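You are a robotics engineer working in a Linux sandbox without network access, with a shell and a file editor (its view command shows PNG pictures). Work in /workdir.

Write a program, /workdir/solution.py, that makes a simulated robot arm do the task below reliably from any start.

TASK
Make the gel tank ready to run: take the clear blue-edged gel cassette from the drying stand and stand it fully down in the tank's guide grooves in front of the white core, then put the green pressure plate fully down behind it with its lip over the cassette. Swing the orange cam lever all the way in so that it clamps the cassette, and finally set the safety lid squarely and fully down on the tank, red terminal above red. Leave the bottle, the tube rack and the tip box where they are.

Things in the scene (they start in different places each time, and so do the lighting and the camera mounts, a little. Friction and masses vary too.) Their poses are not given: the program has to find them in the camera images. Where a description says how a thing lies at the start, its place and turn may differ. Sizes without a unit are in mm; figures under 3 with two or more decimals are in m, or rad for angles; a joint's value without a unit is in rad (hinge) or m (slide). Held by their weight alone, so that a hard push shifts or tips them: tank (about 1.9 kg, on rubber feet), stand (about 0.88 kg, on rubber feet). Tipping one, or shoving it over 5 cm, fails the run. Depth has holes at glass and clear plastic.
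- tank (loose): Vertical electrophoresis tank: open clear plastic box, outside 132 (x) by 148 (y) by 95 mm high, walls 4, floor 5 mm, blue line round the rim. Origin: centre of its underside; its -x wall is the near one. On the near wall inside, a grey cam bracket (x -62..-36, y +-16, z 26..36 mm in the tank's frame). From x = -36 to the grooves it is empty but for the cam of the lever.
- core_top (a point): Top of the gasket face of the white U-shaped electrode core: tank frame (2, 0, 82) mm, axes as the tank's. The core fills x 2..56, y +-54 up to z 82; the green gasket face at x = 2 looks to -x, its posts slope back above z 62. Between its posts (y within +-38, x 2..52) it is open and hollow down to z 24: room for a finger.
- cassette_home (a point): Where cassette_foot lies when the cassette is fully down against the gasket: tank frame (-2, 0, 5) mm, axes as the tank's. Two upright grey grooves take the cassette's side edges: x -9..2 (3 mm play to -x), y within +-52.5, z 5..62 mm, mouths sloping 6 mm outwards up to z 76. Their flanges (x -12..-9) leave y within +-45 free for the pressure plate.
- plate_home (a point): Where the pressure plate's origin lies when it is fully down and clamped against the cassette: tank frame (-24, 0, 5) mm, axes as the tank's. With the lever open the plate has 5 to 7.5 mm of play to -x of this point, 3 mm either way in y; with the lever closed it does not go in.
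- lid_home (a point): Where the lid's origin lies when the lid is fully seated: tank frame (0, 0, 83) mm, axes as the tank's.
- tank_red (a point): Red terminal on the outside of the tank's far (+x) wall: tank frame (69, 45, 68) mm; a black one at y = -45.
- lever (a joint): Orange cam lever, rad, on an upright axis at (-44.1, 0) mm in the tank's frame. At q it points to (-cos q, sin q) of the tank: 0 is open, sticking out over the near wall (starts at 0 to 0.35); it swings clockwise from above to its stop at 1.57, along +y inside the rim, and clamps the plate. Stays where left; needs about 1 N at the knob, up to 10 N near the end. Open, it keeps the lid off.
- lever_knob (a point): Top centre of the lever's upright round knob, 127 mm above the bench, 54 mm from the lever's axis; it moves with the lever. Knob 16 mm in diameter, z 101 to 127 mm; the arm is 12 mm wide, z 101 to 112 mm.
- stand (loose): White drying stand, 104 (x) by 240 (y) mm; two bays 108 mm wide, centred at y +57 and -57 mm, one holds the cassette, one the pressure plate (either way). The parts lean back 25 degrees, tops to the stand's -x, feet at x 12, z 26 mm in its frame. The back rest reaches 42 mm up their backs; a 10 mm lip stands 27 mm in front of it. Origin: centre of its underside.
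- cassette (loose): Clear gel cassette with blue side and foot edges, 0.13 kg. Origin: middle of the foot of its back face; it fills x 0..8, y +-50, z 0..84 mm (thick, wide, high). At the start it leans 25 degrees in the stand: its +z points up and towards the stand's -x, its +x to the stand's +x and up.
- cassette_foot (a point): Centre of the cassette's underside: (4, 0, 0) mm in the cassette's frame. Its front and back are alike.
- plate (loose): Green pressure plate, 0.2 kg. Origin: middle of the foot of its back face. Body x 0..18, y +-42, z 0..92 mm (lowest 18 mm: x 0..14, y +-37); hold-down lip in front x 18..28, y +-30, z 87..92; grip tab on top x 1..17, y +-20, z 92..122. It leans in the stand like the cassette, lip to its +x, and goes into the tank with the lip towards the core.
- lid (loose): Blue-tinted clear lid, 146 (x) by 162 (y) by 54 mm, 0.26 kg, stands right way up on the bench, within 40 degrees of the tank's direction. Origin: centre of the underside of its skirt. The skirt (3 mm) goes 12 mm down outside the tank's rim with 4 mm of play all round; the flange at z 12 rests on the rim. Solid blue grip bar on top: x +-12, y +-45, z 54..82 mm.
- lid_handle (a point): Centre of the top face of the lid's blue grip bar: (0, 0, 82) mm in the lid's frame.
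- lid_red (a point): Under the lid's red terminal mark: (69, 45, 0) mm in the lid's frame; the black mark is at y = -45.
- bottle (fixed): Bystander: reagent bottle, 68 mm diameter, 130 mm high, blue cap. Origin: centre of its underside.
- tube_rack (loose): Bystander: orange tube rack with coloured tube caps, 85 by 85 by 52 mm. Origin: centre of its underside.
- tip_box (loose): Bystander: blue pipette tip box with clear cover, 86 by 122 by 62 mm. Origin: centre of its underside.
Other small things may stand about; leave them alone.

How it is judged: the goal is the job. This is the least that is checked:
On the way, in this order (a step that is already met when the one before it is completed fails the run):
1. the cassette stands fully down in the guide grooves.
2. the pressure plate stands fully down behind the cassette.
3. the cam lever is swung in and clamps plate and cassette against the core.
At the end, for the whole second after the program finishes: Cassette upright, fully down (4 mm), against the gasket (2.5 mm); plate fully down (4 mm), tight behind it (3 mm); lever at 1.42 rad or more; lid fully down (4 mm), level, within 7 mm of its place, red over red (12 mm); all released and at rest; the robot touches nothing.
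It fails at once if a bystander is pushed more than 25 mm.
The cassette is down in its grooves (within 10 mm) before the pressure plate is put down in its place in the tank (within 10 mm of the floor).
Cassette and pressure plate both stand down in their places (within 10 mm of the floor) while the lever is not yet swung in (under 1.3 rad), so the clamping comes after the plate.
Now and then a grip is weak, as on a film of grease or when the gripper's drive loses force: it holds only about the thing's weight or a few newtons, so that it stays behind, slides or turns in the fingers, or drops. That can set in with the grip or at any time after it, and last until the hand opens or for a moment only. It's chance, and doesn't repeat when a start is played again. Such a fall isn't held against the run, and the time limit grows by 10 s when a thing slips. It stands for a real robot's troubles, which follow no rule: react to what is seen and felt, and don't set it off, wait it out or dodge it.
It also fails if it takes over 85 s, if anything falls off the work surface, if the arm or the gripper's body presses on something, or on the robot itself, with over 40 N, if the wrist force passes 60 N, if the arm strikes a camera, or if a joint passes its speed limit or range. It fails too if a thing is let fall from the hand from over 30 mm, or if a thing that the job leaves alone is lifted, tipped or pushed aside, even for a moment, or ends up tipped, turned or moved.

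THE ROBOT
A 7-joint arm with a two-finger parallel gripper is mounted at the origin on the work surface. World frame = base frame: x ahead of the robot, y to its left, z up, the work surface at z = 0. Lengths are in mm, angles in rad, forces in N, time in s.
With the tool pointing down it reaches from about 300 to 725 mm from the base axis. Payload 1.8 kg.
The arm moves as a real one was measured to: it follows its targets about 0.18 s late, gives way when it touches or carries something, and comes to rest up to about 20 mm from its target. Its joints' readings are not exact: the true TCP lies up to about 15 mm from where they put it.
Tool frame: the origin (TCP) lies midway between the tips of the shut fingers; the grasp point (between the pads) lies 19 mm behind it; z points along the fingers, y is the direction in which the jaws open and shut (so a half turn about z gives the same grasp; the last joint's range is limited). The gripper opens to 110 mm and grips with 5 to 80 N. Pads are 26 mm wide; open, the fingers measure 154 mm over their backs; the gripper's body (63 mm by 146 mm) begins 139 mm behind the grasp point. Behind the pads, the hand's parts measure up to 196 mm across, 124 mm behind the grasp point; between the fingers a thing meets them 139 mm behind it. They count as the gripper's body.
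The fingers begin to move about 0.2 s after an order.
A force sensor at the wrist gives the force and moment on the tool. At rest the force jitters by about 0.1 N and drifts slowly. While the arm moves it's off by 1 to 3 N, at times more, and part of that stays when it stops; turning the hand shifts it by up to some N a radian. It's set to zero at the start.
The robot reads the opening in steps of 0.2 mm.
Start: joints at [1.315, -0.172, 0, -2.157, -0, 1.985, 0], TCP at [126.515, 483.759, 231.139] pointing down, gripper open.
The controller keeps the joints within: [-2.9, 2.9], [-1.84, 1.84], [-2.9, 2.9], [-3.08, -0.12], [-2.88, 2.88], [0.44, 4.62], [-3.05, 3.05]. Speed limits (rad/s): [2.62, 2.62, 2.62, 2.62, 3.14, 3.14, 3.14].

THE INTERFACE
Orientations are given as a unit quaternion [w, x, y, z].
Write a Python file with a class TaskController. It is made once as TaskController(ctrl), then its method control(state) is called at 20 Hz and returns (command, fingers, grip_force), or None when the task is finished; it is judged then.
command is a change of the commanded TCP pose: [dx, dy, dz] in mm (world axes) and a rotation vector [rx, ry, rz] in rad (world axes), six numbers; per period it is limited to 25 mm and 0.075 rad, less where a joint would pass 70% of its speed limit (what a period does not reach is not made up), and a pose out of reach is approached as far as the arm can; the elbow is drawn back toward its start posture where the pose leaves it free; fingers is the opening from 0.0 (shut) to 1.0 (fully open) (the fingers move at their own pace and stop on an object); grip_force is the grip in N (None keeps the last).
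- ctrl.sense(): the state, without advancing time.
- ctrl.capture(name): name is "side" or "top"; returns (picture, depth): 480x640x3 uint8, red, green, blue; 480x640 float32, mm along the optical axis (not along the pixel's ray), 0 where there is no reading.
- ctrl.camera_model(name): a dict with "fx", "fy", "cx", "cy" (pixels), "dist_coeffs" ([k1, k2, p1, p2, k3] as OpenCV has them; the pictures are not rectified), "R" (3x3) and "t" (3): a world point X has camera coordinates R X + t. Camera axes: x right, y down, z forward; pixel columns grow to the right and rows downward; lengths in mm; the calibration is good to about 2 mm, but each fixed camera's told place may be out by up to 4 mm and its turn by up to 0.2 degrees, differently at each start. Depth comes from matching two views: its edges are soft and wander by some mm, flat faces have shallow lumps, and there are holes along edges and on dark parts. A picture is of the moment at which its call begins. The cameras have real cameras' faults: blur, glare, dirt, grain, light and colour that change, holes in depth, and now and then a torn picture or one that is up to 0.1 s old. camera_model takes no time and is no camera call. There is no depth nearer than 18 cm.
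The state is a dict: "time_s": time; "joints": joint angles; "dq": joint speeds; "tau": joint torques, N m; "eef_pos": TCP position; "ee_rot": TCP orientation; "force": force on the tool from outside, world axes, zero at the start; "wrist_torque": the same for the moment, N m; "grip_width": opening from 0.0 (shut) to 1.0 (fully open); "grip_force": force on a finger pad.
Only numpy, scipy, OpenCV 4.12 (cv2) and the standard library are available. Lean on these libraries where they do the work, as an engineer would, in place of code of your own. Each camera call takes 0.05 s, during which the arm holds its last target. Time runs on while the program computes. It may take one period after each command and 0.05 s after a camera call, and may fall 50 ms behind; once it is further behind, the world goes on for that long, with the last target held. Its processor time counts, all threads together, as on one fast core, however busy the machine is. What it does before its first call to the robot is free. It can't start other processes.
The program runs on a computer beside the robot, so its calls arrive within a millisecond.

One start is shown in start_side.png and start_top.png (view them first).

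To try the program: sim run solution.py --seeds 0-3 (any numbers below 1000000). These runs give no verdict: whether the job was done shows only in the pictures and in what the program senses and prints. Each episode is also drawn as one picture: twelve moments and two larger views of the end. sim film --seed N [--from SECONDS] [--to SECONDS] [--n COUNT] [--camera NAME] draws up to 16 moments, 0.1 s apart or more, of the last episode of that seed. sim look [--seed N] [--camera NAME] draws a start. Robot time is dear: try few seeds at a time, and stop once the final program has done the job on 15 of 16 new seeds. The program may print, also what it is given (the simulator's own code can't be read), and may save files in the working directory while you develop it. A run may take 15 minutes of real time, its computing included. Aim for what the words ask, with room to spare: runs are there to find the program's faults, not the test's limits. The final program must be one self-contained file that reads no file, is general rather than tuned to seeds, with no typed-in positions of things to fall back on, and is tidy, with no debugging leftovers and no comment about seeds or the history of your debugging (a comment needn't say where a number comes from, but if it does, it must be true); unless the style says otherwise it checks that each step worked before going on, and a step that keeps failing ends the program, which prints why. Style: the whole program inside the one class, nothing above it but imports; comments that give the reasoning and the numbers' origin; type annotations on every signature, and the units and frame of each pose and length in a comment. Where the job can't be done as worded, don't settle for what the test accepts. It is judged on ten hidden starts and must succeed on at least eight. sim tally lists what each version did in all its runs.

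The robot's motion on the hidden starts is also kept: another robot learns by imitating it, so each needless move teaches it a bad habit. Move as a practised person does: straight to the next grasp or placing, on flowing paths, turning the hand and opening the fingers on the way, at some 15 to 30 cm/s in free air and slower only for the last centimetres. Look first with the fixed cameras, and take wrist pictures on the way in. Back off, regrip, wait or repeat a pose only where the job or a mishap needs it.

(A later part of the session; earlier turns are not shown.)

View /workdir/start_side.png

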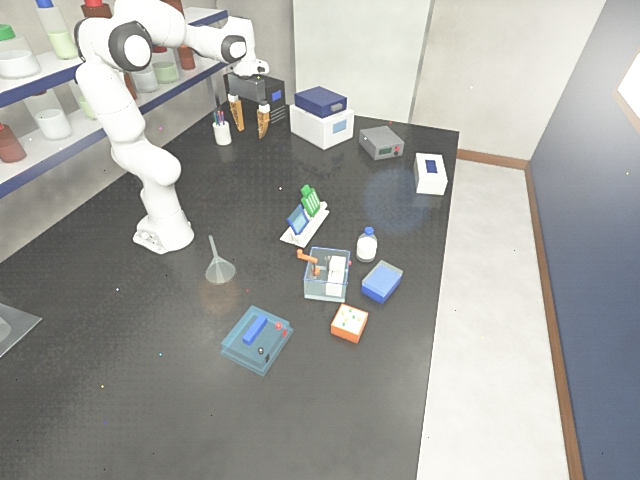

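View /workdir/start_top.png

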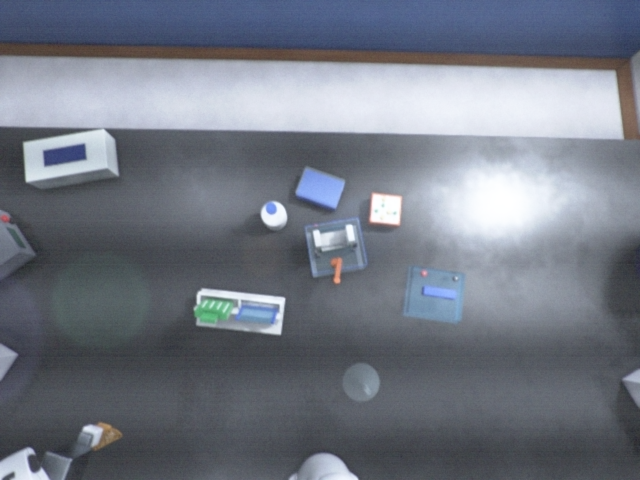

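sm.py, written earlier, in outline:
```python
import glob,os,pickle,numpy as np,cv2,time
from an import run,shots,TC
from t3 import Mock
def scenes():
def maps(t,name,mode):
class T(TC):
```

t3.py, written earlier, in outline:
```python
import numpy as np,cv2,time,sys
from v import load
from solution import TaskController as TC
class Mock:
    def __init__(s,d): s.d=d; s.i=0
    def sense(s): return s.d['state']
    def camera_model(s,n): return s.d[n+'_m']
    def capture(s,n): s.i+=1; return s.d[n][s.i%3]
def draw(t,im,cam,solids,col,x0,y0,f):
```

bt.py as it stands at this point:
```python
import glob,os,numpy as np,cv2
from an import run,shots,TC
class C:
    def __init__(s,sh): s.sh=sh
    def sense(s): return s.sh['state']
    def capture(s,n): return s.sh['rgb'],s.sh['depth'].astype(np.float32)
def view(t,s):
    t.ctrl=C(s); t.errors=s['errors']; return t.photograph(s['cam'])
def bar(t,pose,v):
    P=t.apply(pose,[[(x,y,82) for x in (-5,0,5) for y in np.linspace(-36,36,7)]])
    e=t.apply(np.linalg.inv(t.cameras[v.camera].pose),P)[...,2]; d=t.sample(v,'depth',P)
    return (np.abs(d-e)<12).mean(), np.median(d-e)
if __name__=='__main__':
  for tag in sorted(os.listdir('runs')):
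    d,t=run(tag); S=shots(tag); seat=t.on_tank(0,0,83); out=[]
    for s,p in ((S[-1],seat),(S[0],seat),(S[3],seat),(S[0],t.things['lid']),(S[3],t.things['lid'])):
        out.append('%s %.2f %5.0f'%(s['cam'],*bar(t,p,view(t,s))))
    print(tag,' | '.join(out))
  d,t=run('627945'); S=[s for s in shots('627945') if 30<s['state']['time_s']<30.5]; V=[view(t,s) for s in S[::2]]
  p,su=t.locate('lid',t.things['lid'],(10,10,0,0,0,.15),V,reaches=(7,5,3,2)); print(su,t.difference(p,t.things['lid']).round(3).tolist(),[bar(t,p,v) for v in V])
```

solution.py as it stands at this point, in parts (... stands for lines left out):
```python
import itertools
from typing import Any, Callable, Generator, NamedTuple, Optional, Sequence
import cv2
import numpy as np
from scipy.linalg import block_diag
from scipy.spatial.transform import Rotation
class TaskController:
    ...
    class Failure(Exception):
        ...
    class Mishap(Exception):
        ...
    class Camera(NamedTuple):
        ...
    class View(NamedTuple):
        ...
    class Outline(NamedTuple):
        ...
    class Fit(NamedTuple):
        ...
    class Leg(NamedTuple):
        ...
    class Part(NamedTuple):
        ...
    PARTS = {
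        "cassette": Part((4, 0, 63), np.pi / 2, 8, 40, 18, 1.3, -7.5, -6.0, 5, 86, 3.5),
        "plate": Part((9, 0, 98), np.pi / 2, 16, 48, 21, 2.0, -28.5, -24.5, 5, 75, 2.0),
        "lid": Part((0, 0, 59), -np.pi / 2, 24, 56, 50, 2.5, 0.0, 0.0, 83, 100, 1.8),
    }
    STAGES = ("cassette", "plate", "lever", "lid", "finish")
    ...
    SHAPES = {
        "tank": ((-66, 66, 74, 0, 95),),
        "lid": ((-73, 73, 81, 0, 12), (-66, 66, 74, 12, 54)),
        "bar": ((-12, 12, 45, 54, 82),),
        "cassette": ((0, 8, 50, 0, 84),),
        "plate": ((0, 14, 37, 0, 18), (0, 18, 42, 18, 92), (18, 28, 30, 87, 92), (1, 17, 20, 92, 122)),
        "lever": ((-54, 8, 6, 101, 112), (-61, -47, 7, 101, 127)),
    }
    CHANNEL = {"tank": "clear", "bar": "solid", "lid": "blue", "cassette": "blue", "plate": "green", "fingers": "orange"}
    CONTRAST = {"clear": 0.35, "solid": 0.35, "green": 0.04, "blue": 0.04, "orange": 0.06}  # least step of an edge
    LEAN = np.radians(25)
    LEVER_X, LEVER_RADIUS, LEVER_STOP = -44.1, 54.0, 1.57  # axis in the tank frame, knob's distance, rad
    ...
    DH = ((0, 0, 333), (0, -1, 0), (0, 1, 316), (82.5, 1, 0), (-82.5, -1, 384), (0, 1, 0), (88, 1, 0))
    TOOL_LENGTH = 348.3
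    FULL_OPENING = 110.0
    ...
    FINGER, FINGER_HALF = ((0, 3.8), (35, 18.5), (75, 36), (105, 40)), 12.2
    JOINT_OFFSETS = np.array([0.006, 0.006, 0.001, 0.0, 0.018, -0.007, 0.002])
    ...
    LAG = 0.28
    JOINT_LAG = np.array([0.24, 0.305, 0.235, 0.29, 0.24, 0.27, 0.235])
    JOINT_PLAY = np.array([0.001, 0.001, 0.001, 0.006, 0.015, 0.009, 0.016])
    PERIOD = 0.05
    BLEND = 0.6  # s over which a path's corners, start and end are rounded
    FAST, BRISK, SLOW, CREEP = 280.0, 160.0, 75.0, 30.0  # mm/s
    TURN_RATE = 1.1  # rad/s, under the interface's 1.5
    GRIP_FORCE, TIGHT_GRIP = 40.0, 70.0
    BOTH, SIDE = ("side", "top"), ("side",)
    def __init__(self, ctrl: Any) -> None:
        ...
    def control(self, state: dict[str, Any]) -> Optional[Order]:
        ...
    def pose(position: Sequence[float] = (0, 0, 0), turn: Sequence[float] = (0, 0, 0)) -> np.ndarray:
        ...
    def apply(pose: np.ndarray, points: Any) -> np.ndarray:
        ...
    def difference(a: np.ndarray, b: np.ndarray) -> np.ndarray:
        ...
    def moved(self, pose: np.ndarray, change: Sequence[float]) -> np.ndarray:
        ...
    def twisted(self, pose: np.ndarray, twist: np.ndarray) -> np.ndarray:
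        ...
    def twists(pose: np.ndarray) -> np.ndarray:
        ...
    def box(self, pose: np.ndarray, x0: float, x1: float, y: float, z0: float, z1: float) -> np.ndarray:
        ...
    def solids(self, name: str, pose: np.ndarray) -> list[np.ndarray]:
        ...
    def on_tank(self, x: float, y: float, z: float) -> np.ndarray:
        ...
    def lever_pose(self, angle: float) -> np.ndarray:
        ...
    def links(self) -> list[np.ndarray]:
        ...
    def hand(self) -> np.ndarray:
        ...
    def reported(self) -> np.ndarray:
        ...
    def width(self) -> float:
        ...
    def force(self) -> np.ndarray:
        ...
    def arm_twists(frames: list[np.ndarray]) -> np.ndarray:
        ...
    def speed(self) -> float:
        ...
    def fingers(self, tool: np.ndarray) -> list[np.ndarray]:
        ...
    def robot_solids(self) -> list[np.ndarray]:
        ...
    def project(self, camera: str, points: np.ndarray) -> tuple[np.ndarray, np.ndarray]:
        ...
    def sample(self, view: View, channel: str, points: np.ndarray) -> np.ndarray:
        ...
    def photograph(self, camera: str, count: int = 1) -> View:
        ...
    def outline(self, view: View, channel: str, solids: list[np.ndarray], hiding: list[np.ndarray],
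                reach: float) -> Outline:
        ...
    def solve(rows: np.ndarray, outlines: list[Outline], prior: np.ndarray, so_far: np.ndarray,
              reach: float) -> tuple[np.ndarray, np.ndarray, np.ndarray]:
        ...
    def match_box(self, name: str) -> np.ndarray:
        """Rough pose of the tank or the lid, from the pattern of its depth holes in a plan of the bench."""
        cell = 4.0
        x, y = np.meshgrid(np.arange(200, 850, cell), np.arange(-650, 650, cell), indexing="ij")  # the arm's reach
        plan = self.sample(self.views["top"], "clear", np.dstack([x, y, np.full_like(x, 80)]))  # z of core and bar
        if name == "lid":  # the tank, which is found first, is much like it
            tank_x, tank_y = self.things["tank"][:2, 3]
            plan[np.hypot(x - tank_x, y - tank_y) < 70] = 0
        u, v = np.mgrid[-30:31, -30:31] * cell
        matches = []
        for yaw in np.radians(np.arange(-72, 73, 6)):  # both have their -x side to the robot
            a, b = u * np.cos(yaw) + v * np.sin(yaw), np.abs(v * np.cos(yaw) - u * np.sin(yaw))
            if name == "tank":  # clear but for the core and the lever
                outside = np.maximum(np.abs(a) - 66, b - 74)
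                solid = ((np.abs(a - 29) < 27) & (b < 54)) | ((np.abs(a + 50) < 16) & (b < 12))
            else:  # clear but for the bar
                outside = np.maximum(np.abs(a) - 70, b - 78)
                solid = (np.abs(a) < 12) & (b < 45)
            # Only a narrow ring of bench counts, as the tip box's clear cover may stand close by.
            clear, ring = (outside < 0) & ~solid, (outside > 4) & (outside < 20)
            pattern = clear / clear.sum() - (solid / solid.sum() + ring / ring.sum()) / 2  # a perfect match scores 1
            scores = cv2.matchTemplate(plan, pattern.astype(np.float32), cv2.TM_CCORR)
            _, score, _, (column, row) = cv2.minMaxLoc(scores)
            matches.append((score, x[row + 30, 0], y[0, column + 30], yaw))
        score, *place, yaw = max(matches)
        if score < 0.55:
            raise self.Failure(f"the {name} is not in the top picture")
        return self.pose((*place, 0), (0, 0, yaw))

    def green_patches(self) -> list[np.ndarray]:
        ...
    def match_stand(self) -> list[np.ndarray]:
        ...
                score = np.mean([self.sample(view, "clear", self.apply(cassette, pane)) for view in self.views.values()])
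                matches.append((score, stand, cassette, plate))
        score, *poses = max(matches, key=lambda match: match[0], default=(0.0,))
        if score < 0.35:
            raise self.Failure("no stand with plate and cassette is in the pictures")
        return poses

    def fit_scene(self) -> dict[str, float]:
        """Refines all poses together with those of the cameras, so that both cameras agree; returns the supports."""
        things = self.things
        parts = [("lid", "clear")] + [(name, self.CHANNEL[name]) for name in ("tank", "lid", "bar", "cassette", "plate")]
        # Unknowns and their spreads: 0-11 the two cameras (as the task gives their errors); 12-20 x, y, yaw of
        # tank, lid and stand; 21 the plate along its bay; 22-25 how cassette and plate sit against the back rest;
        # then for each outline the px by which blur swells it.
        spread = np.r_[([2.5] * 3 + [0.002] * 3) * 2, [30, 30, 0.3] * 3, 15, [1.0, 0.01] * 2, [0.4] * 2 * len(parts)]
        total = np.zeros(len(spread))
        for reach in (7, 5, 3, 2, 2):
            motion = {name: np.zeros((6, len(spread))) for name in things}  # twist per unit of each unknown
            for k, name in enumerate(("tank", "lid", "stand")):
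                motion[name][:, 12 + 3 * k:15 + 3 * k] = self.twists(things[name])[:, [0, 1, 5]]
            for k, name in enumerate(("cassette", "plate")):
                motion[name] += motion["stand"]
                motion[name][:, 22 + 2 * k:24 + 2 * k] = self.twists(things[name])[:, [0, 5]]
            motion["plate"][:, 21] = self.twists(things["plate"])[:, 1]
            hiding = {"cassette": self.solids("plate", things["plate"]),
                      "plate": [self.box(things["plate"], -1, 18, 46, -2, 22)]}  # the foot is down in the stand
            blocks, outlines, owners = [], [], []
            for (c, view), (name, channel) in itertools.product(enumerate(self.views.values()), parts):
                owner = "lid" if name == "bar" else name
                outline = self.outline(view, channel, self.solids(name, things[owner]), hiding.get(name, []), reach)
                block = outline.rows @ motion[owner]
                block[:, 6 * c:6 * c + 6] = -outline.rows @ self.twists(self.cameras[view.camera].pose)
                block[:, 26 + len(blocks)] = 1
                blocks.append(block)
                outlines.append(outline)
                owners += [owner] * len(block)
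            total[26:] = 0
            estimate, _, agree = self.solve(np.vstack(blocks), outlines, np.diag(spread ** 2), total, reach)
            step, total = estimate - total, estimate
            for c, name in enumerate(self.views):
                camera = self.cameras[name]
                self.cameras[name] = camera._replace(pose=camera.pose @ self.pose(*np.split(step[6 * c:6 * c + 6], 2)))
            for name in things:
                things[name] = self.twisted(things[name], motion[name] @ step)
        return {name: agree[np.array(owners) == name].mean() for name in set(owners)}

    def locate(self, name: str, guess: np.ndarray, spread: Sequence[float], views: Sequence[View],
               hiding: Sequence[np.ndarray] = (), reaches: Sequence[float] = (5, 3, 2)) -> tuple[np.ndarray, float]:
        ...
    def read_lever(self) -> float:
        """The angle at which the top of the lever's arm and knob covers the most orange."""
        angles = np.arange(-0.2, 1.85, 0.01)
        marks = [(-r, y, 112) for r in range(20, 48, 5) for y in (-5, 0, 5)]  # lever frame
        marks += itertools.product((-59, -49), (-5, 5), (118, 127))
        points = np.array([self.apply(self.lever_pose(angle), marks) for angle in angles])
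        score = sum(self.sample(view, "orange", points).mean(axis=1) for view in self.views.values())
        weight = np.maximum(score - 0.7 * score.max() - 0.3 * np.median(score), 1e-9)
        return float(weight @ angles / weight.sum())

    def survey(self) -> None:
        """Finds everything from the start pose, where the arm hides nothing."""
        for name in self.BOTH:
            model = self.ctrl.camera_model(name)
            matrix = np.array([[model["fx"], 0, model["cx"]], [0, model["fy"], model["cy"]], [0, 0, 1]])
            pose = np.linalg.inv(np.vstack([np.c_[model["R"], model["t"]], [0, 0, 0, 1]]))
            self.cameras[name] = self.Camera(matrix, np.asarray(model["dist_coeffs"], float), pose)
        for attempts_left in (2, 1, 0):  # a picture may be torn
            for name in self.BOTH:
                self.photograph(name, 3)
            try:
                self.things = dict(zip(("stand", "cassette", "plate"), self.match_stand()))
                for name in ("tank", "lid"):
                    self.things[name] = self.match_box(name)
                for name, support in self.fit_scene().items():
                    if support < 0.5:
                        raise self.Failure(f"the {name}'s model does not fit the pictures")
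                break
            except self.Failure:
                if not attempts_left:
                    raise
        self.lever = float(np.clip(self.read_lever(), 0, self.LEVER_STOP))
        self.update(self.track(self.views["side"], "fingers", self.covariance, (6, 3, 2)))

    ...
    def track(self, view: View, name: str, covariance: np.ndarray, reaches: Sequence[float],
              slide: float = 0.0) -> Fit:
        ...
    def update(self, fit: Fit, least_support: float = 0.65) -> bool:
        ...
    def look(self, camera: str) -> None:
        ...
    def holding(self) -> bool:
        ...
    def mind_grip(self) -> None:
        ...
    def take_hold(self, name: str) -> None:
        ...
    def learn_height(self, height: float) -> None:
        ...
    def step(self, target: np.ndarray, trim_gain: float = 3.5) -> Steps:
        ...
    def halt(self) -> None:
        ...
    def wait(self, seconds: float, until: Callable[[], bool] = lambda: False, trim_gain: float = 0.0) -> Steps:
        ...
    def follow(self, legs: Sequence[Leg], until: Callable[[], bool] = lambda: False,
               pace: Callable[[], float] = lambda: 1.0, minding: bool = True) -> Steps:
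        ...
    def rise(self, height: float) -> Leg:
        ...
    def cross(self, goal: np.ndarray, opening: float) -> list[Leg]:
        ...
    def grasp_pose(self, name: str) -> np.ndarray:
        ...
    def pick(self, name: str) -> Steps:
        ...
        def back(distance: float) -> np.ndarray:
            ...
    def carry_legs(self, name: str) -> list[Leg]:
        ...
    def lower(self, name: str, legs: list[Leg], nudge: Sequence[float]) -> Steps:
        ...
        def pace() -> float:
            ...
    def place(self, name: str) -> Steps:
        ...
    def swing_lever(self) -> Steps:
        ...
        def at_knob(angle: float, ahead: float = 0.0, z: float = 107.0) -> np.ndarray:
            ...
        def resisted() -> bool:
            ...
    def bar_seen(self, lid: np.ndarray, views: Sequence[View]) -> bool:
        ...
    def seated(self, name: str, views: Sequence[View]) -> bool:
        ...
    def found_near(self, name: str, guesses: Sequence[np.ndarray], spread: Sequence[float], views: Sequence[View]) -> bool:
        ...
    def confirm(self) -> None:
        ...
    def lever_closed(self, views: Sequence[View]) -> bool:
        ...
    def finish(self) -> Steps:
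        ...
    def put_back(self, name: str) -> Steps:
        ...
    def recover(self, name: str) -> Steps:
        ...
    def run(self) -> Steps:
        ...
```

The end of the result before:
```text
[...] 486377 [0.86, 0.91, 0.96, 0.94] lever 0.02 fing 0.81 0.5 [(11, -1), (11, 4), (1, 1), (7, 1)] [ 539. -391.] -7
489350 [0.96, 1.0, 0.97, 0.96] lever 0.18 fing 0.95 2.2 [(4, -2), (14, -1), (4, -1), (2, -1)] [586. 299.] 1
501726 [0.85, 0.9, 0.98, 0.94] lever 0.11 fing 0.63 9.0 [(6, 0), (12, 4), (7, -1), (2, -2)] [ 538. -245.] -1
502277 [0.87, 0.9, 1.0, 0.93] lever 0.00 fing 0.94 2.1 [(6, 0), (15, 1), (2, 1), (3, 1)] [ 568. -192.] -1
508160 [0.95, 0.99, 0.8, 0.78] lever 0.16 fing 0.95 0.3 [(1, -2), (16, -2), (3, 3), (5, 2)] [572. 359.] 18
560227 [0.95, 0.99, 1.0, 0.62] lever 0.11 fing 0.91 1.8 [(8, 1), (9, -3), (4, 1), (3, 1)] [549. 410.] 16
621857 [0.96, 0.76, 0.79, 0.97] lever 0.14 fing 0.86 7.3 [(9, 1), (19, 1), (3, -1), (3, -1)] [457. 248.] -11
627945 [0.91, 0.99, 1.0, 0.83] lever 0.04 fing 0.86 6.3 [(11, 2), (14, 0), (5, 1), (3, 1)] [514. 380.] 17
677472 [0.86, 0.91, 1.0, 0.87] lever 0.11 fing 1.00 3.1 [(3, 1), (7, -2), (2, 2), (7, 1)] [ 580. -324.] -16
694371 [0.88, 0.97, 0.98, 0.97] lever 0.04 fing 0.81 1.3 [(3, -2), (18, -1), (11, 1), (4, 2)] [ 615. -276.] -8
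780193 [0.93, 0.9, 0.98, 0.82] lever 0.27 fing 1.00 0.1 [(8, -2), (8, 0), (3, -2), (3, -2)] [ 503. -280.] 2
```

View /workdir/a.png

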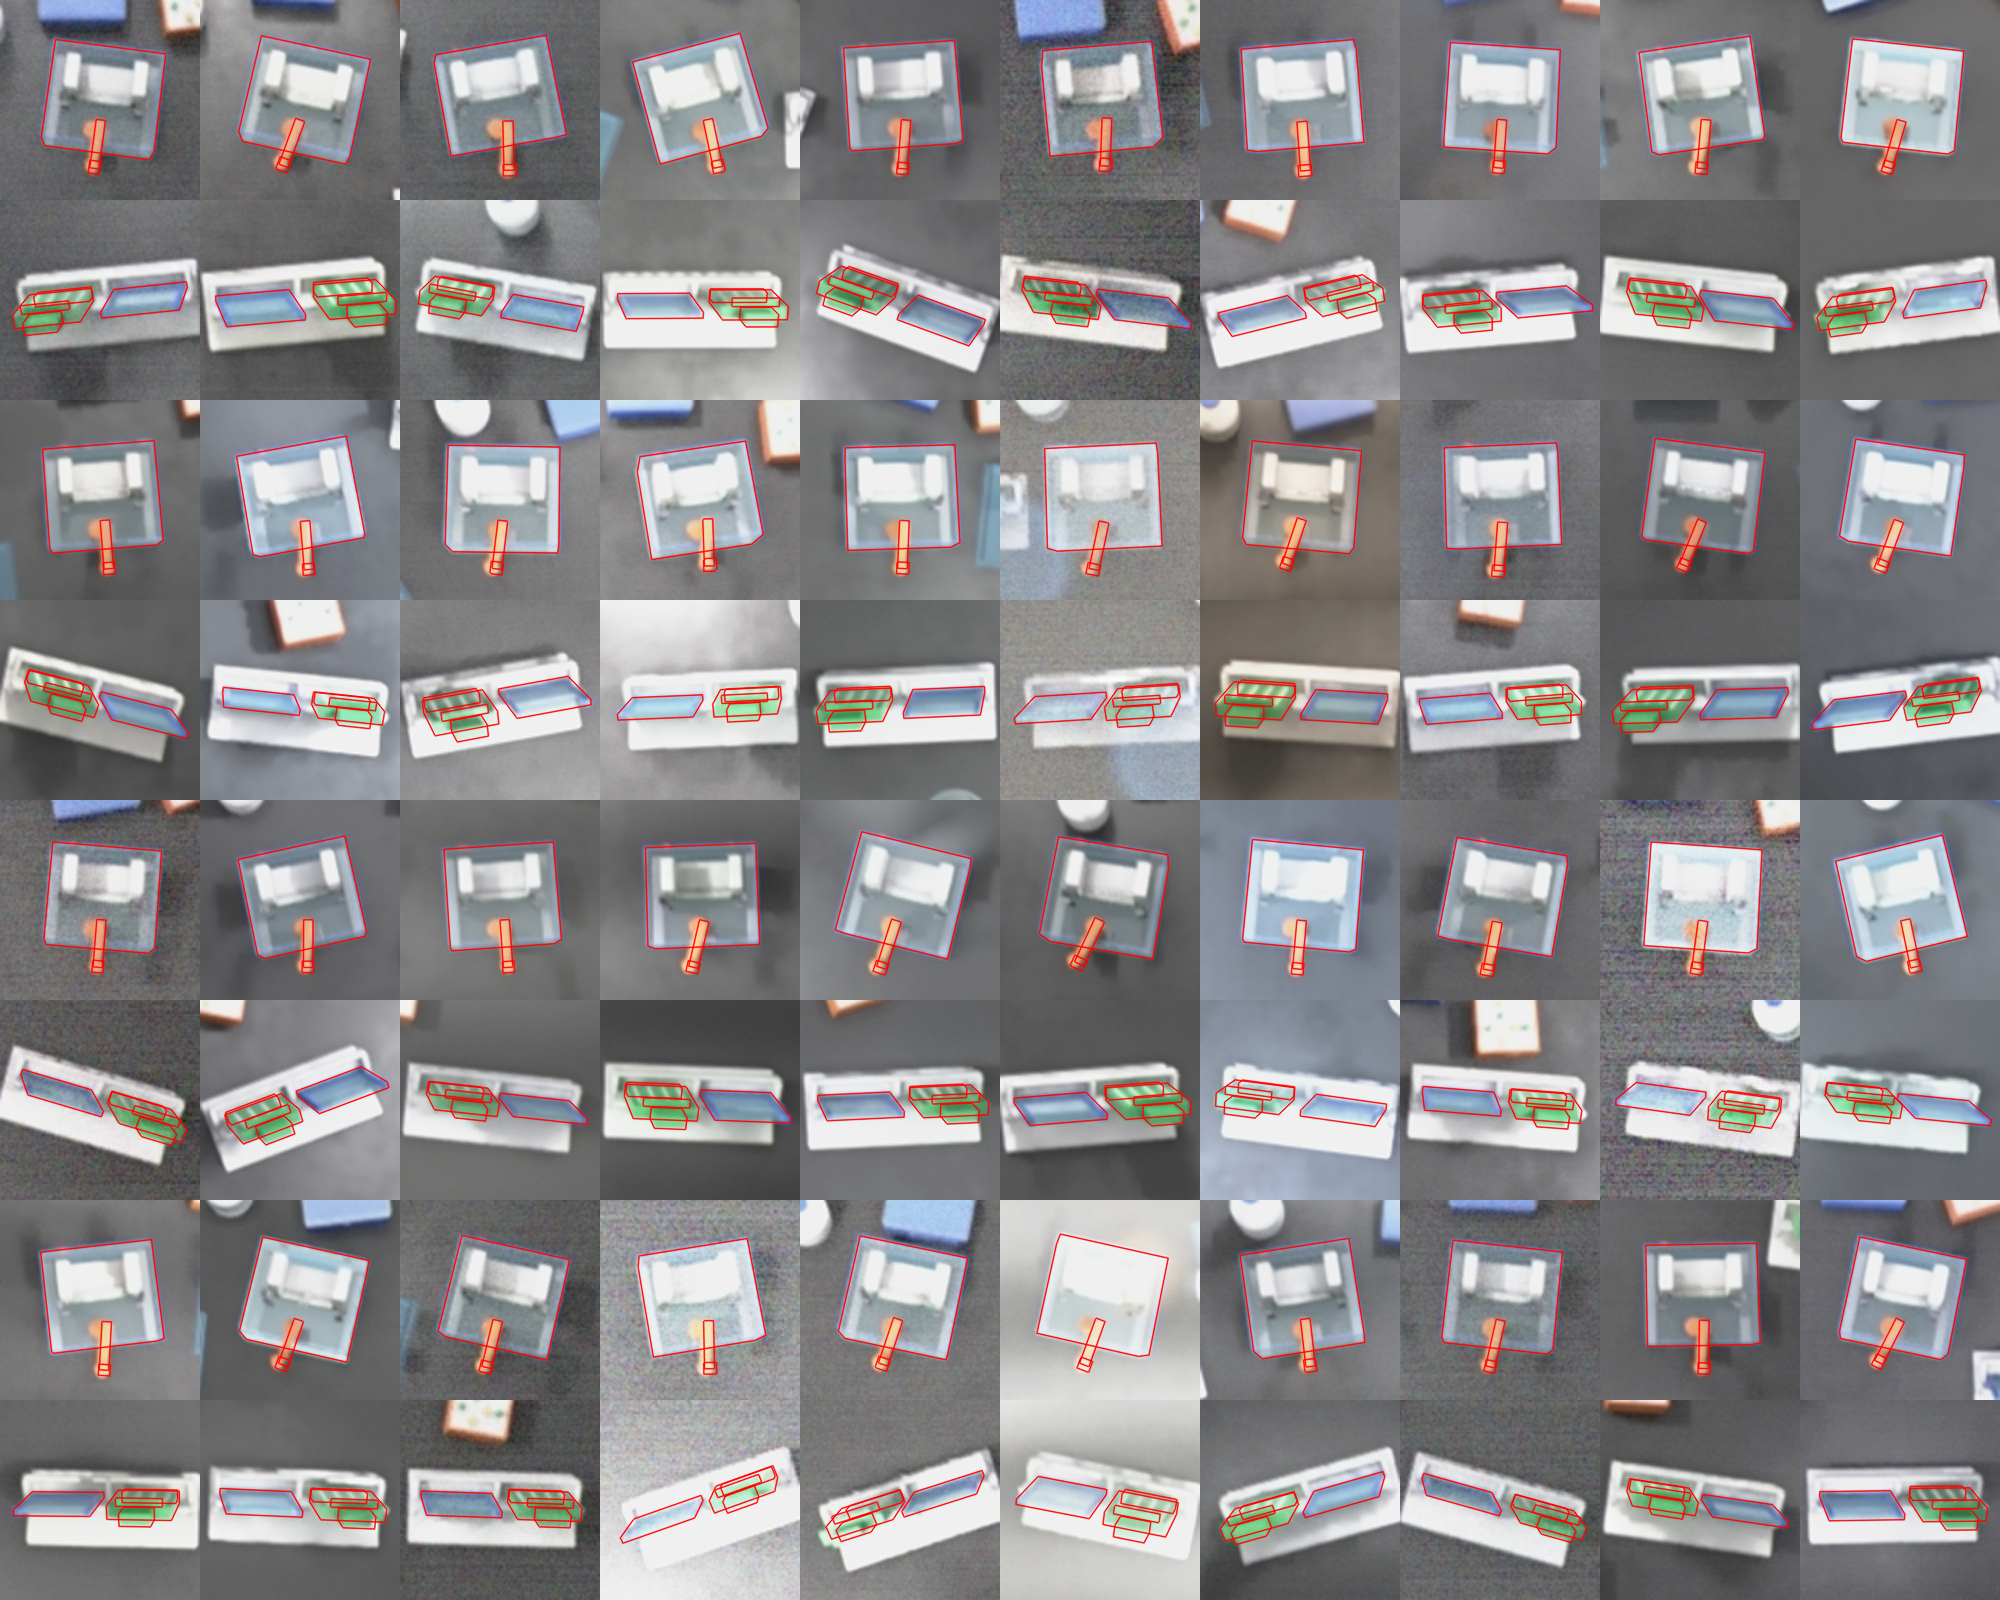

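```bash
cd /workdir && cat > sp.py <<'E'
from sm import *
from t3 import crop
ims=[]
for tag,d in scenes():
    if tag not in('560227','527428','455181'): continue
    t=T(Mock(d)); t.survey(); row=[]
    for c in('top','side'):
        H=np.dstack([(60+500*t.views[c].channels['green']).clip(0,255)]*3).astype(np.uint8)
        for I,p in((d[c][0][0],t.things),(H,t.things),(H,t.rough)): row.append(crop(t,I,c,t.apply(t.things['plate'],[0,0,60]),t.solids('plate',p['plate']),40,4))
    ims.append(np.hstack(row)); print(tag,(np.linalg.inv(t.things['cassette'])@t.things['plate'])[:3,3],[t.difference(t.cameras[c].pose,np.linalg.inv(np.vstack([np.c_[d[c+'_m']['R'],d[c+'_m']['t']],[0,0,0,1]])))[:3] for c in('top','side')])
cv2.imwrite('a.png',np.vstack(ims))
E
python3 sp.py
```

View /workdir/a.png

```text
527428 [   0.1 -114.2   -0.2] [array([1. , 0.1, 2.4]), array([-1. ,  0. , -2.5])]
455181 [ -0.1 118.7  -0. ] [array([0.1, 0.3, 0.9]), array([-0.2, -0.2, -0.5])]
560227 [  3.3 104.2  -0. ] [array([-0.1,  1.2,  0.8]), array([-0. , -1.2,  0.2])]
```

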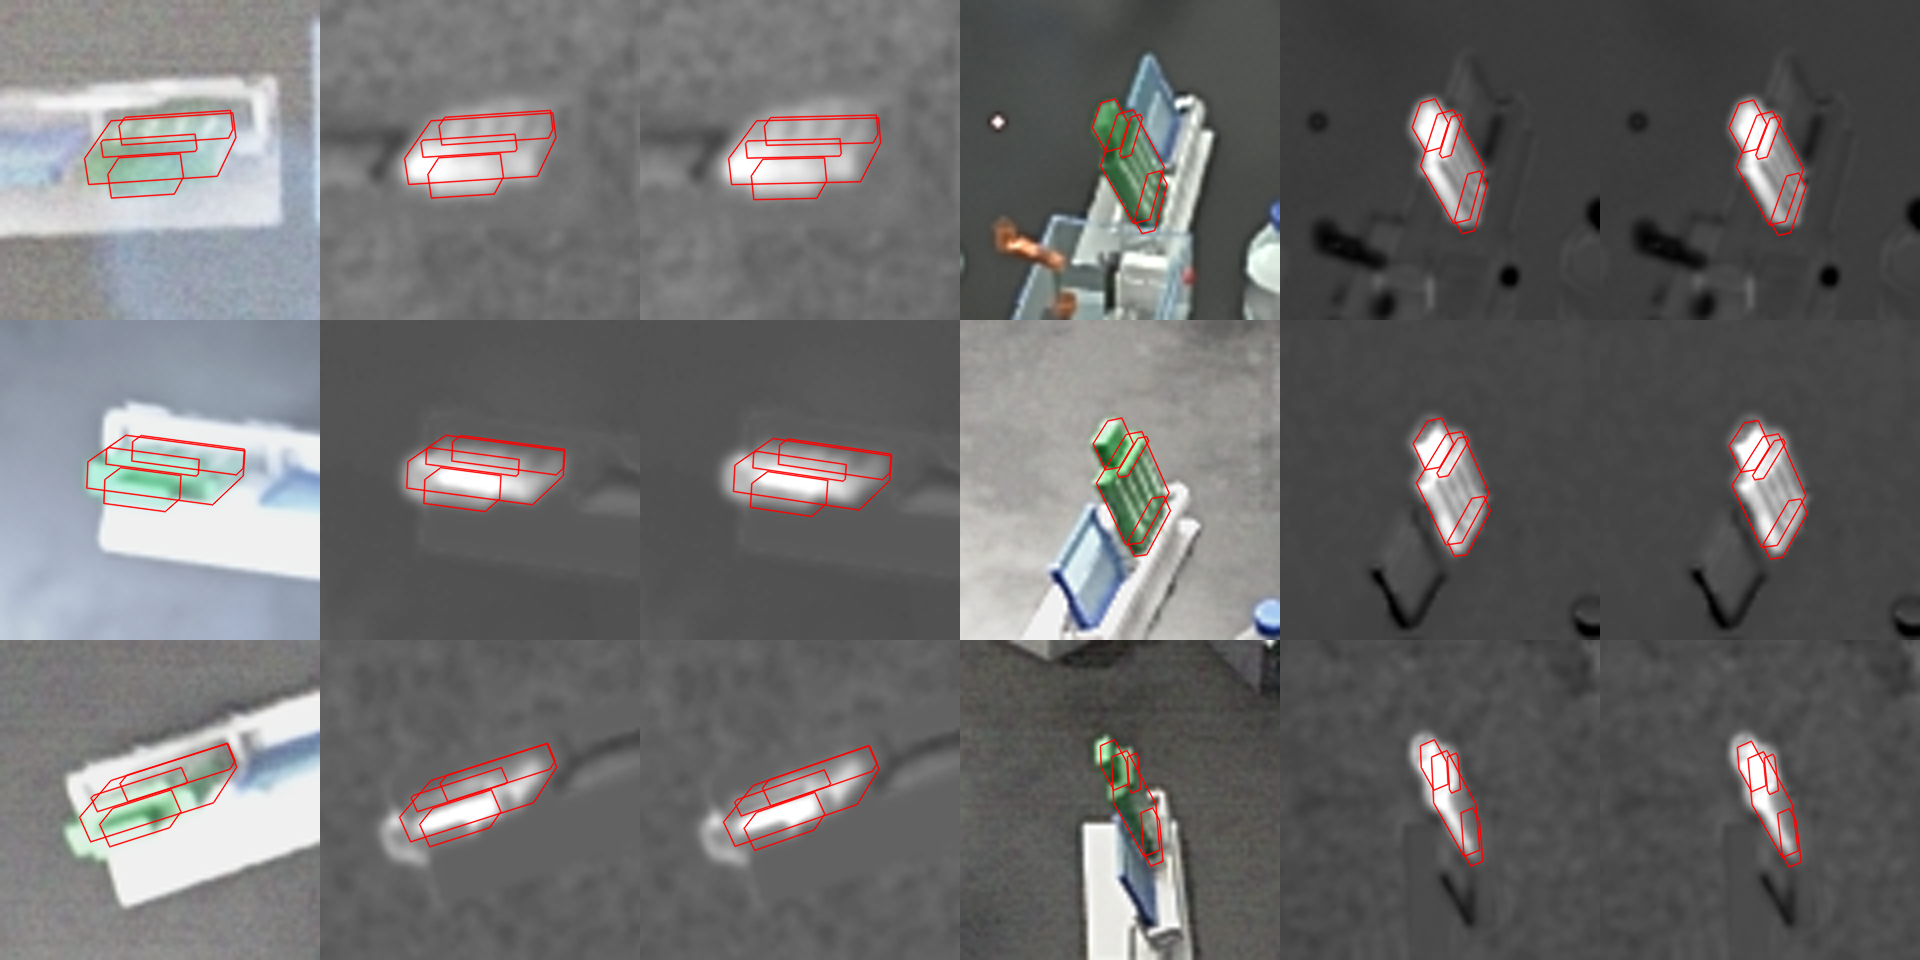

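```bash
cd /workdir && cp solution.py v9.py && cat > sg.py <<'E'
from sm import *
o=[]
for tag,d in scenes():
    t=T(Mock(d)); t0=time.process_time(); t.survey(); g=(np.linalg.inv(t.things['cassette'])@t.things['plate'])[:3,3]
    o.append((g[0],abs(g[1]),t.sup['plate'],t.lever,np.linalg.norm((t.rough['lid']-t.things['lid'])[:3,3]),min(t.sup.values()),time.process_time()-t0))
for n,r in zip('x gap sup lever lid min cpu'.split(),np.array(o).T): print(n,' '.join('%.3g'%v if n=='gap' else '%.2f'%v if n not in('x','lid') else '%.1f'%v for v in r))
E
python3 sg.py; python3 - <<'E'
s=open('solution.py').read()
def rep(a,b):
    global s
    assert s.count(a)==1,a
    s=s.replace(a,b)
rep("""        for reach in (7, 5, 3, 2, 2):
            motion =""","""        for reach in (7, 5, 3, 2, 2):
            if reach == 3:  # glare can make false edges on the plate, so its whole bay is scanned once
                shift = max(range(-14, 15, 2), key=lambda y: self.plate_edges(things["plate"] @ self.pose((0, y, 0))))
                things["plate"] = things["plate"] @ self.pose((0, shift, 0))
                total[21] += shift
            motion =""")
rep('''    def fit_scene(self)''','''    def plate_edges(self, pose: np.ndarray) -> float:
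        """How much of the plate's silhouette lies on or near green edges in both views."""
        outlines = [self.outline(view, "green", self.solids("plate", pose), [], 3) for view in self.views.values()]
        return sum(np.sum(outline.found / (1 + outline.offset ** 2)) for outline in outlines)

    def fit_scene(self)''')
rep('''"""The angle at which the top of the lever's arm and knob covers the most orange."""''','''"""The angle at which points inside the lever's arm and knob cover the most orange."""''')
rep("(-r, y, 112) for r","(-r, y, 107) for r")
rep("(-5, 5), (118, 127))","(-5, 5), (110, 122))")
rep("""        plan = self.sample(self.views["top"], "clear", np.dstack([x, y, np.full_like(x, 80)]))  # z of core and bar
""","""        z = np.full_like(x, 80 if name == "tank" else 54)  # the top of the core, or of the lid's dome
        plan = self.sample(self.views["top"], "clear", np.dstack([x, y, z]))
""")
open('solution.py','w').write(s)
E
python3 sg.py; python3 sp.py
```

View /workdir/a.png

```text
x 0.9 1.1 1.1 -0.2 -0.5 0.2 -0.6 0.8 0.3 1.9 0.1 1.2 0.9 1.4 0.4 0.1 1.5 -0.3 1.3 0.7 0.6 1.2 -0.2 1.2 0.6 0.6 -0.1 1.0 0.4 0.2 -1.6 0.6 1.2 -0.4 3.3 -0.8 1.3 0.7 0.9 -0.1
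gap 117 121 116 115 118 116 112 117 111 116 117 116 119 121 118 114 116 111 120 116 114 118 115 118 115 113 119 111 118 115 116 115 112 120 104 113 113 119 116 115
sup 0.88 0.91 1.00 0.90 1.00 0.94 0.86 1.00 1.00 0.85 1.00 0.93 0.81 0.91 0.96 0.68 0.89 0.97 0.97 0.81 0.91 0.90 0.97 0.90 0.94 0.91 0.71 0.97 1.00 0.94 0.96 0.94 0.93 0.78 0.62 0.97 0.83 0.87 0.97 0.82
lever 0.00 0.13 0.17 0.06 0.15 0.14 0.00 0.02 0.22 0.17 0.00 0.09 0.10 0.14 0.08 0.25 0.23 0.11 0.26 0.20 0.00 0.21 0.00 0.26 0.06 0.25 0.00 0.01 0.07 0.02 0.18 0.11 0.00 0.16 0.11 0.14 0.04 0.11 0.04 0.27
lid 10.7 12.4 15.9 8.7 15.4 11.7 9.6 9.8 11.0 16.6 14.2 18.9 7.9 16.7 15.7 9.1 17.4 15.4 12.7 7.7 5.3 11.8 15.3 13.7 14.8 14.5 12.1 12.5 13.0 11.3 14.0 12.1 15.4 15.6 9.4 19.3 14.1 6.6 18.3 8.4
min 0.88 0.91 0.91 0.85 0.95 0.91 0.86 0.95 0.84 0.85 0.90 0.93 0.81 0.91 0.95 0.68 0.89 0.95 0.92 0.81 0.85 0.82 0.95 0.88 0.92 0.88 0.71 0.86 0.90 0.86 0.96 0.85 0.87 0.78 0.62 0.76 0.83 0.86 0.88 0.82
cpu 0.15 0.17 0.26 0.23 0.17 0.27 0.20 0.17 0.23 0.17 0.26 0.23 0.17 0.20 0.13 0.17 0.26 0.23 0.13 0.12 0.16 0.22 0.12 0.12 0.12 0.12 0.12 0.12 0.16 0.21 0.12 0.12 0.12 0.16 0.22 0.16 0.21 0.16 0.21 0.17
x 0.9 1.2 1.1 -0.2 -0.5 0.1 -0.6 0.8 0.3 2.0 0.1 1.2 0.9 1.4 0.5 0.1 1.5 -0.3 1.3 0.7 0.6 1.2 -0.2 1.2 0.6 0.5 -0.1 1.0 0.4 0.2 -1.6 0.6 1.2 -0.4 0.1 -0.8 1.3 0.7 0.9 -0.1
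gap 117 121 116 115 118 116 112 117 111 116 117 116 119 121 118 114 116 111 120 116 114 118 115 118 115 113 119 112 118 115 116 115 112 120 119 113 113 119 116 115
sup 0.88 0.91 1.00 0.90 1.00 0.94 0.86 1.00 1.00 0.85 1.00 0.93 0.81 0.95 0.96 0.68 0.89 1.00 0.97 0.85 0.91 0.90 0.93 0.90 0.94 0.91 0.71 0.97 1.00 0.94 0.96 0.94 0.93 0.78 0.65 0.97 0.83 0.87 0.97 0.82
lever 0.03 0.17 0.20 0.11 0.18 0.18 0.03 0.05 0.28 0.21 0.01 0.16 0.17 0.19 0.12 0.30 0.28 0.16 0.28 0.24 0.00 0.26 0.01 0.31 0.08 0.30 0.00 0.04 0.11 0.06 0.20 0.16 0.03 0.20 0.15 0.18 0.08 0.15 0.07 0.30
lid 4.9 8.5 7.9 5.3 8.3 7.8 4.7 5.2 7.1 8.6 10.4 10.3 0.7 5.5 7.0 5.5 9.5 8.9 8.9 2.7 2.6 4.0 11.2 5.4 3.8 10.5 4.4 6.4 4.5 4.3 6.0 7.2 7.2 8.8 1.1 6.8 6.3 3.1 10.8 4.4
min 0.88 0.91 0.91 0.85 0.95 0.91 0.86 0.95 0.84 0.85 0.90 0.93 0.81 0.92 0.95 0.68 0.89 0.95 0.92 0.85 0.85 0.82 0.93 0.88 0.92 0.88 0.71 0.86 0.90 0.86 0.96 0.85 0.87 0.78 0.65 0.76 0.83 0.86 0.88 0.82
cpu 0.16 0.21 0.30 0.24 0.21 0.31 0.19 0.21 0.25 0.21 0.30 0.25 0.16 0.16 0.18 0.30 0.32 0.26 0.16 0.15 0.22 0.24 0.15 0.15 0.15 0.16 0.16 0.16 0.23 0.24 0.16 0.16 0.16 0.21 0.24 0.22 0.23 0.22 0.23 0.22
527428 [   0.1 -114.1   -0.2] [array([1. , 0.1, 2.4]), array([-1. , -0. , -2.5])]
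455181 [ -0.1 118.7  -0. ] [array([0.1, 0.3, 0.9]), array([-0.2, -0.2, -0.5])]
560227 [  0.1 119.3  -0. ] [array([0.1, 0.7, 0.6]), array([-0.1, -0.7, -0.1])]
```

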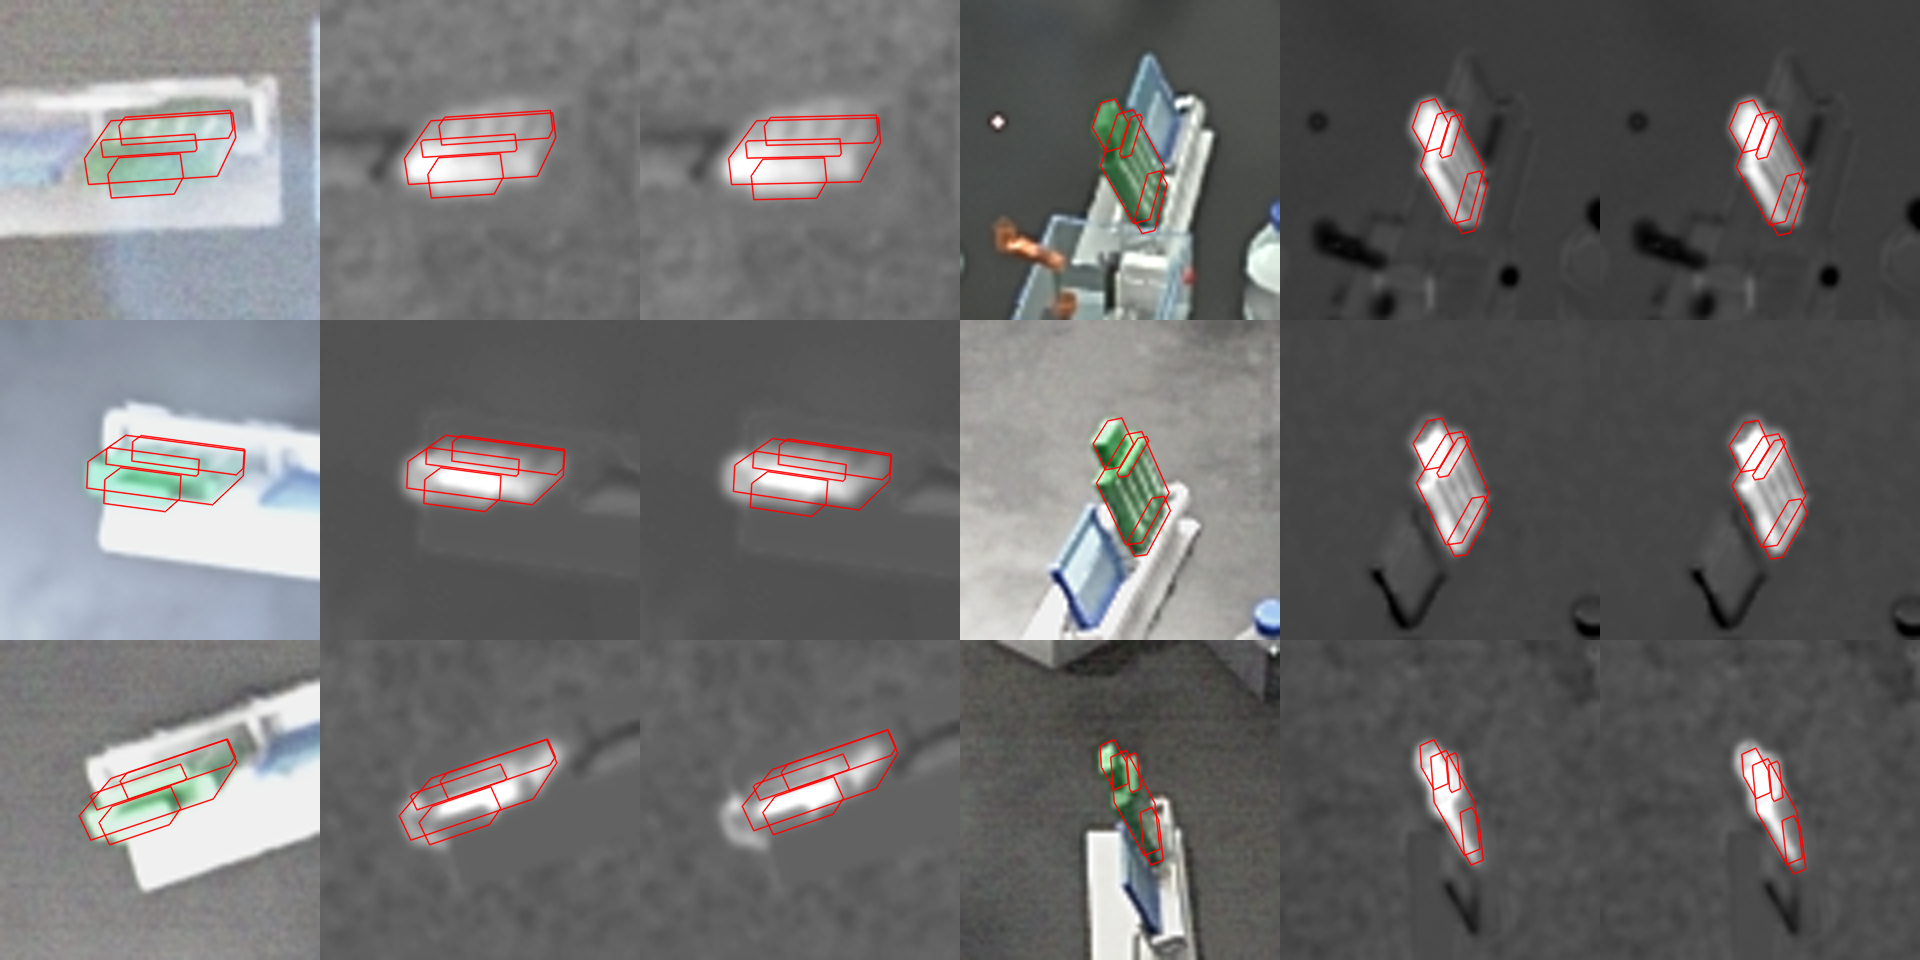

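```bash
cd /workdir && sed -i 's/                    if support < 0.5:/                    if support < 0.4:/' solution.py && cat > lv.py <<'E'
from bt import *
o=[]
for tag in sorted(os.listdir('runs')):
    d,t=run(tag); S=shots(tag); lid=[i for i,s in enumerate(S) if s['held']=='lid']
    if not lid: continue
    V=[view(t,[s for s in S[:lid[0]] if s['cam']==c][-1]) for c in ('side','top')]; o.append(round(t.read_lever(),2))
print(o)
E
python3 lv.py; sim run solution.py --seeds 100,104-106
```

```text
[1.57, 1.58, 1.57, 1.59, 1.57, 1.57, 1.58, 1.6, 1.57, 1.58, 1.59, 1.59, 1.58, 1.57, 1.58]
seed 100: ran (37.98 s, 0.17 s of it while the program computed)
  peaks (forces smoothed over 0.04 s; joint_speed as a share of its limit): {'wrist_N': 10.23, 'joint_speed': 0.38}
  printed:
    Mishap: the grip on the lid is weak.
    The tank is ready to run.
seed 104: ran (33.47 s, 0.17 s of it while the program computed)
  peaks (forces smoothed over 0.04 s; joint_speed as a share of its limit): {'wrist_N': 9.34, 'joint_speed': 0.59}
  printed:
    The tank is ready to run.
seed 105: ran (38.44 s, 0.19 s of it while the program computed)
  peaks (forces smoothed over 0.04 s; joint_speed as a share of its limit): {'wrist_N': 6.43, 'joint_speed': 0.37}
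  printed:
    The tank is ready to run.
seed 106: ran (35.38 s, 0.17 s of it while the program computed)
  peaks (forces smoothed over 0.04 s; joint_speed as a share of its limit): {'wrist_N': 8.45, 'joint_speed': 0.38}
  printed:
    The tank is ready to run.
seed 100 drawn, picture: /workdir/pics/film_80_100.png
seed 104 drawn, picture: /workdir/pics/film_80_104.png
seed 105 drawn, picture: /workdir/pics/film_80_105.png
seed 106 drawn, picture: /workdir/pics/film_80_106.png
4 run
```

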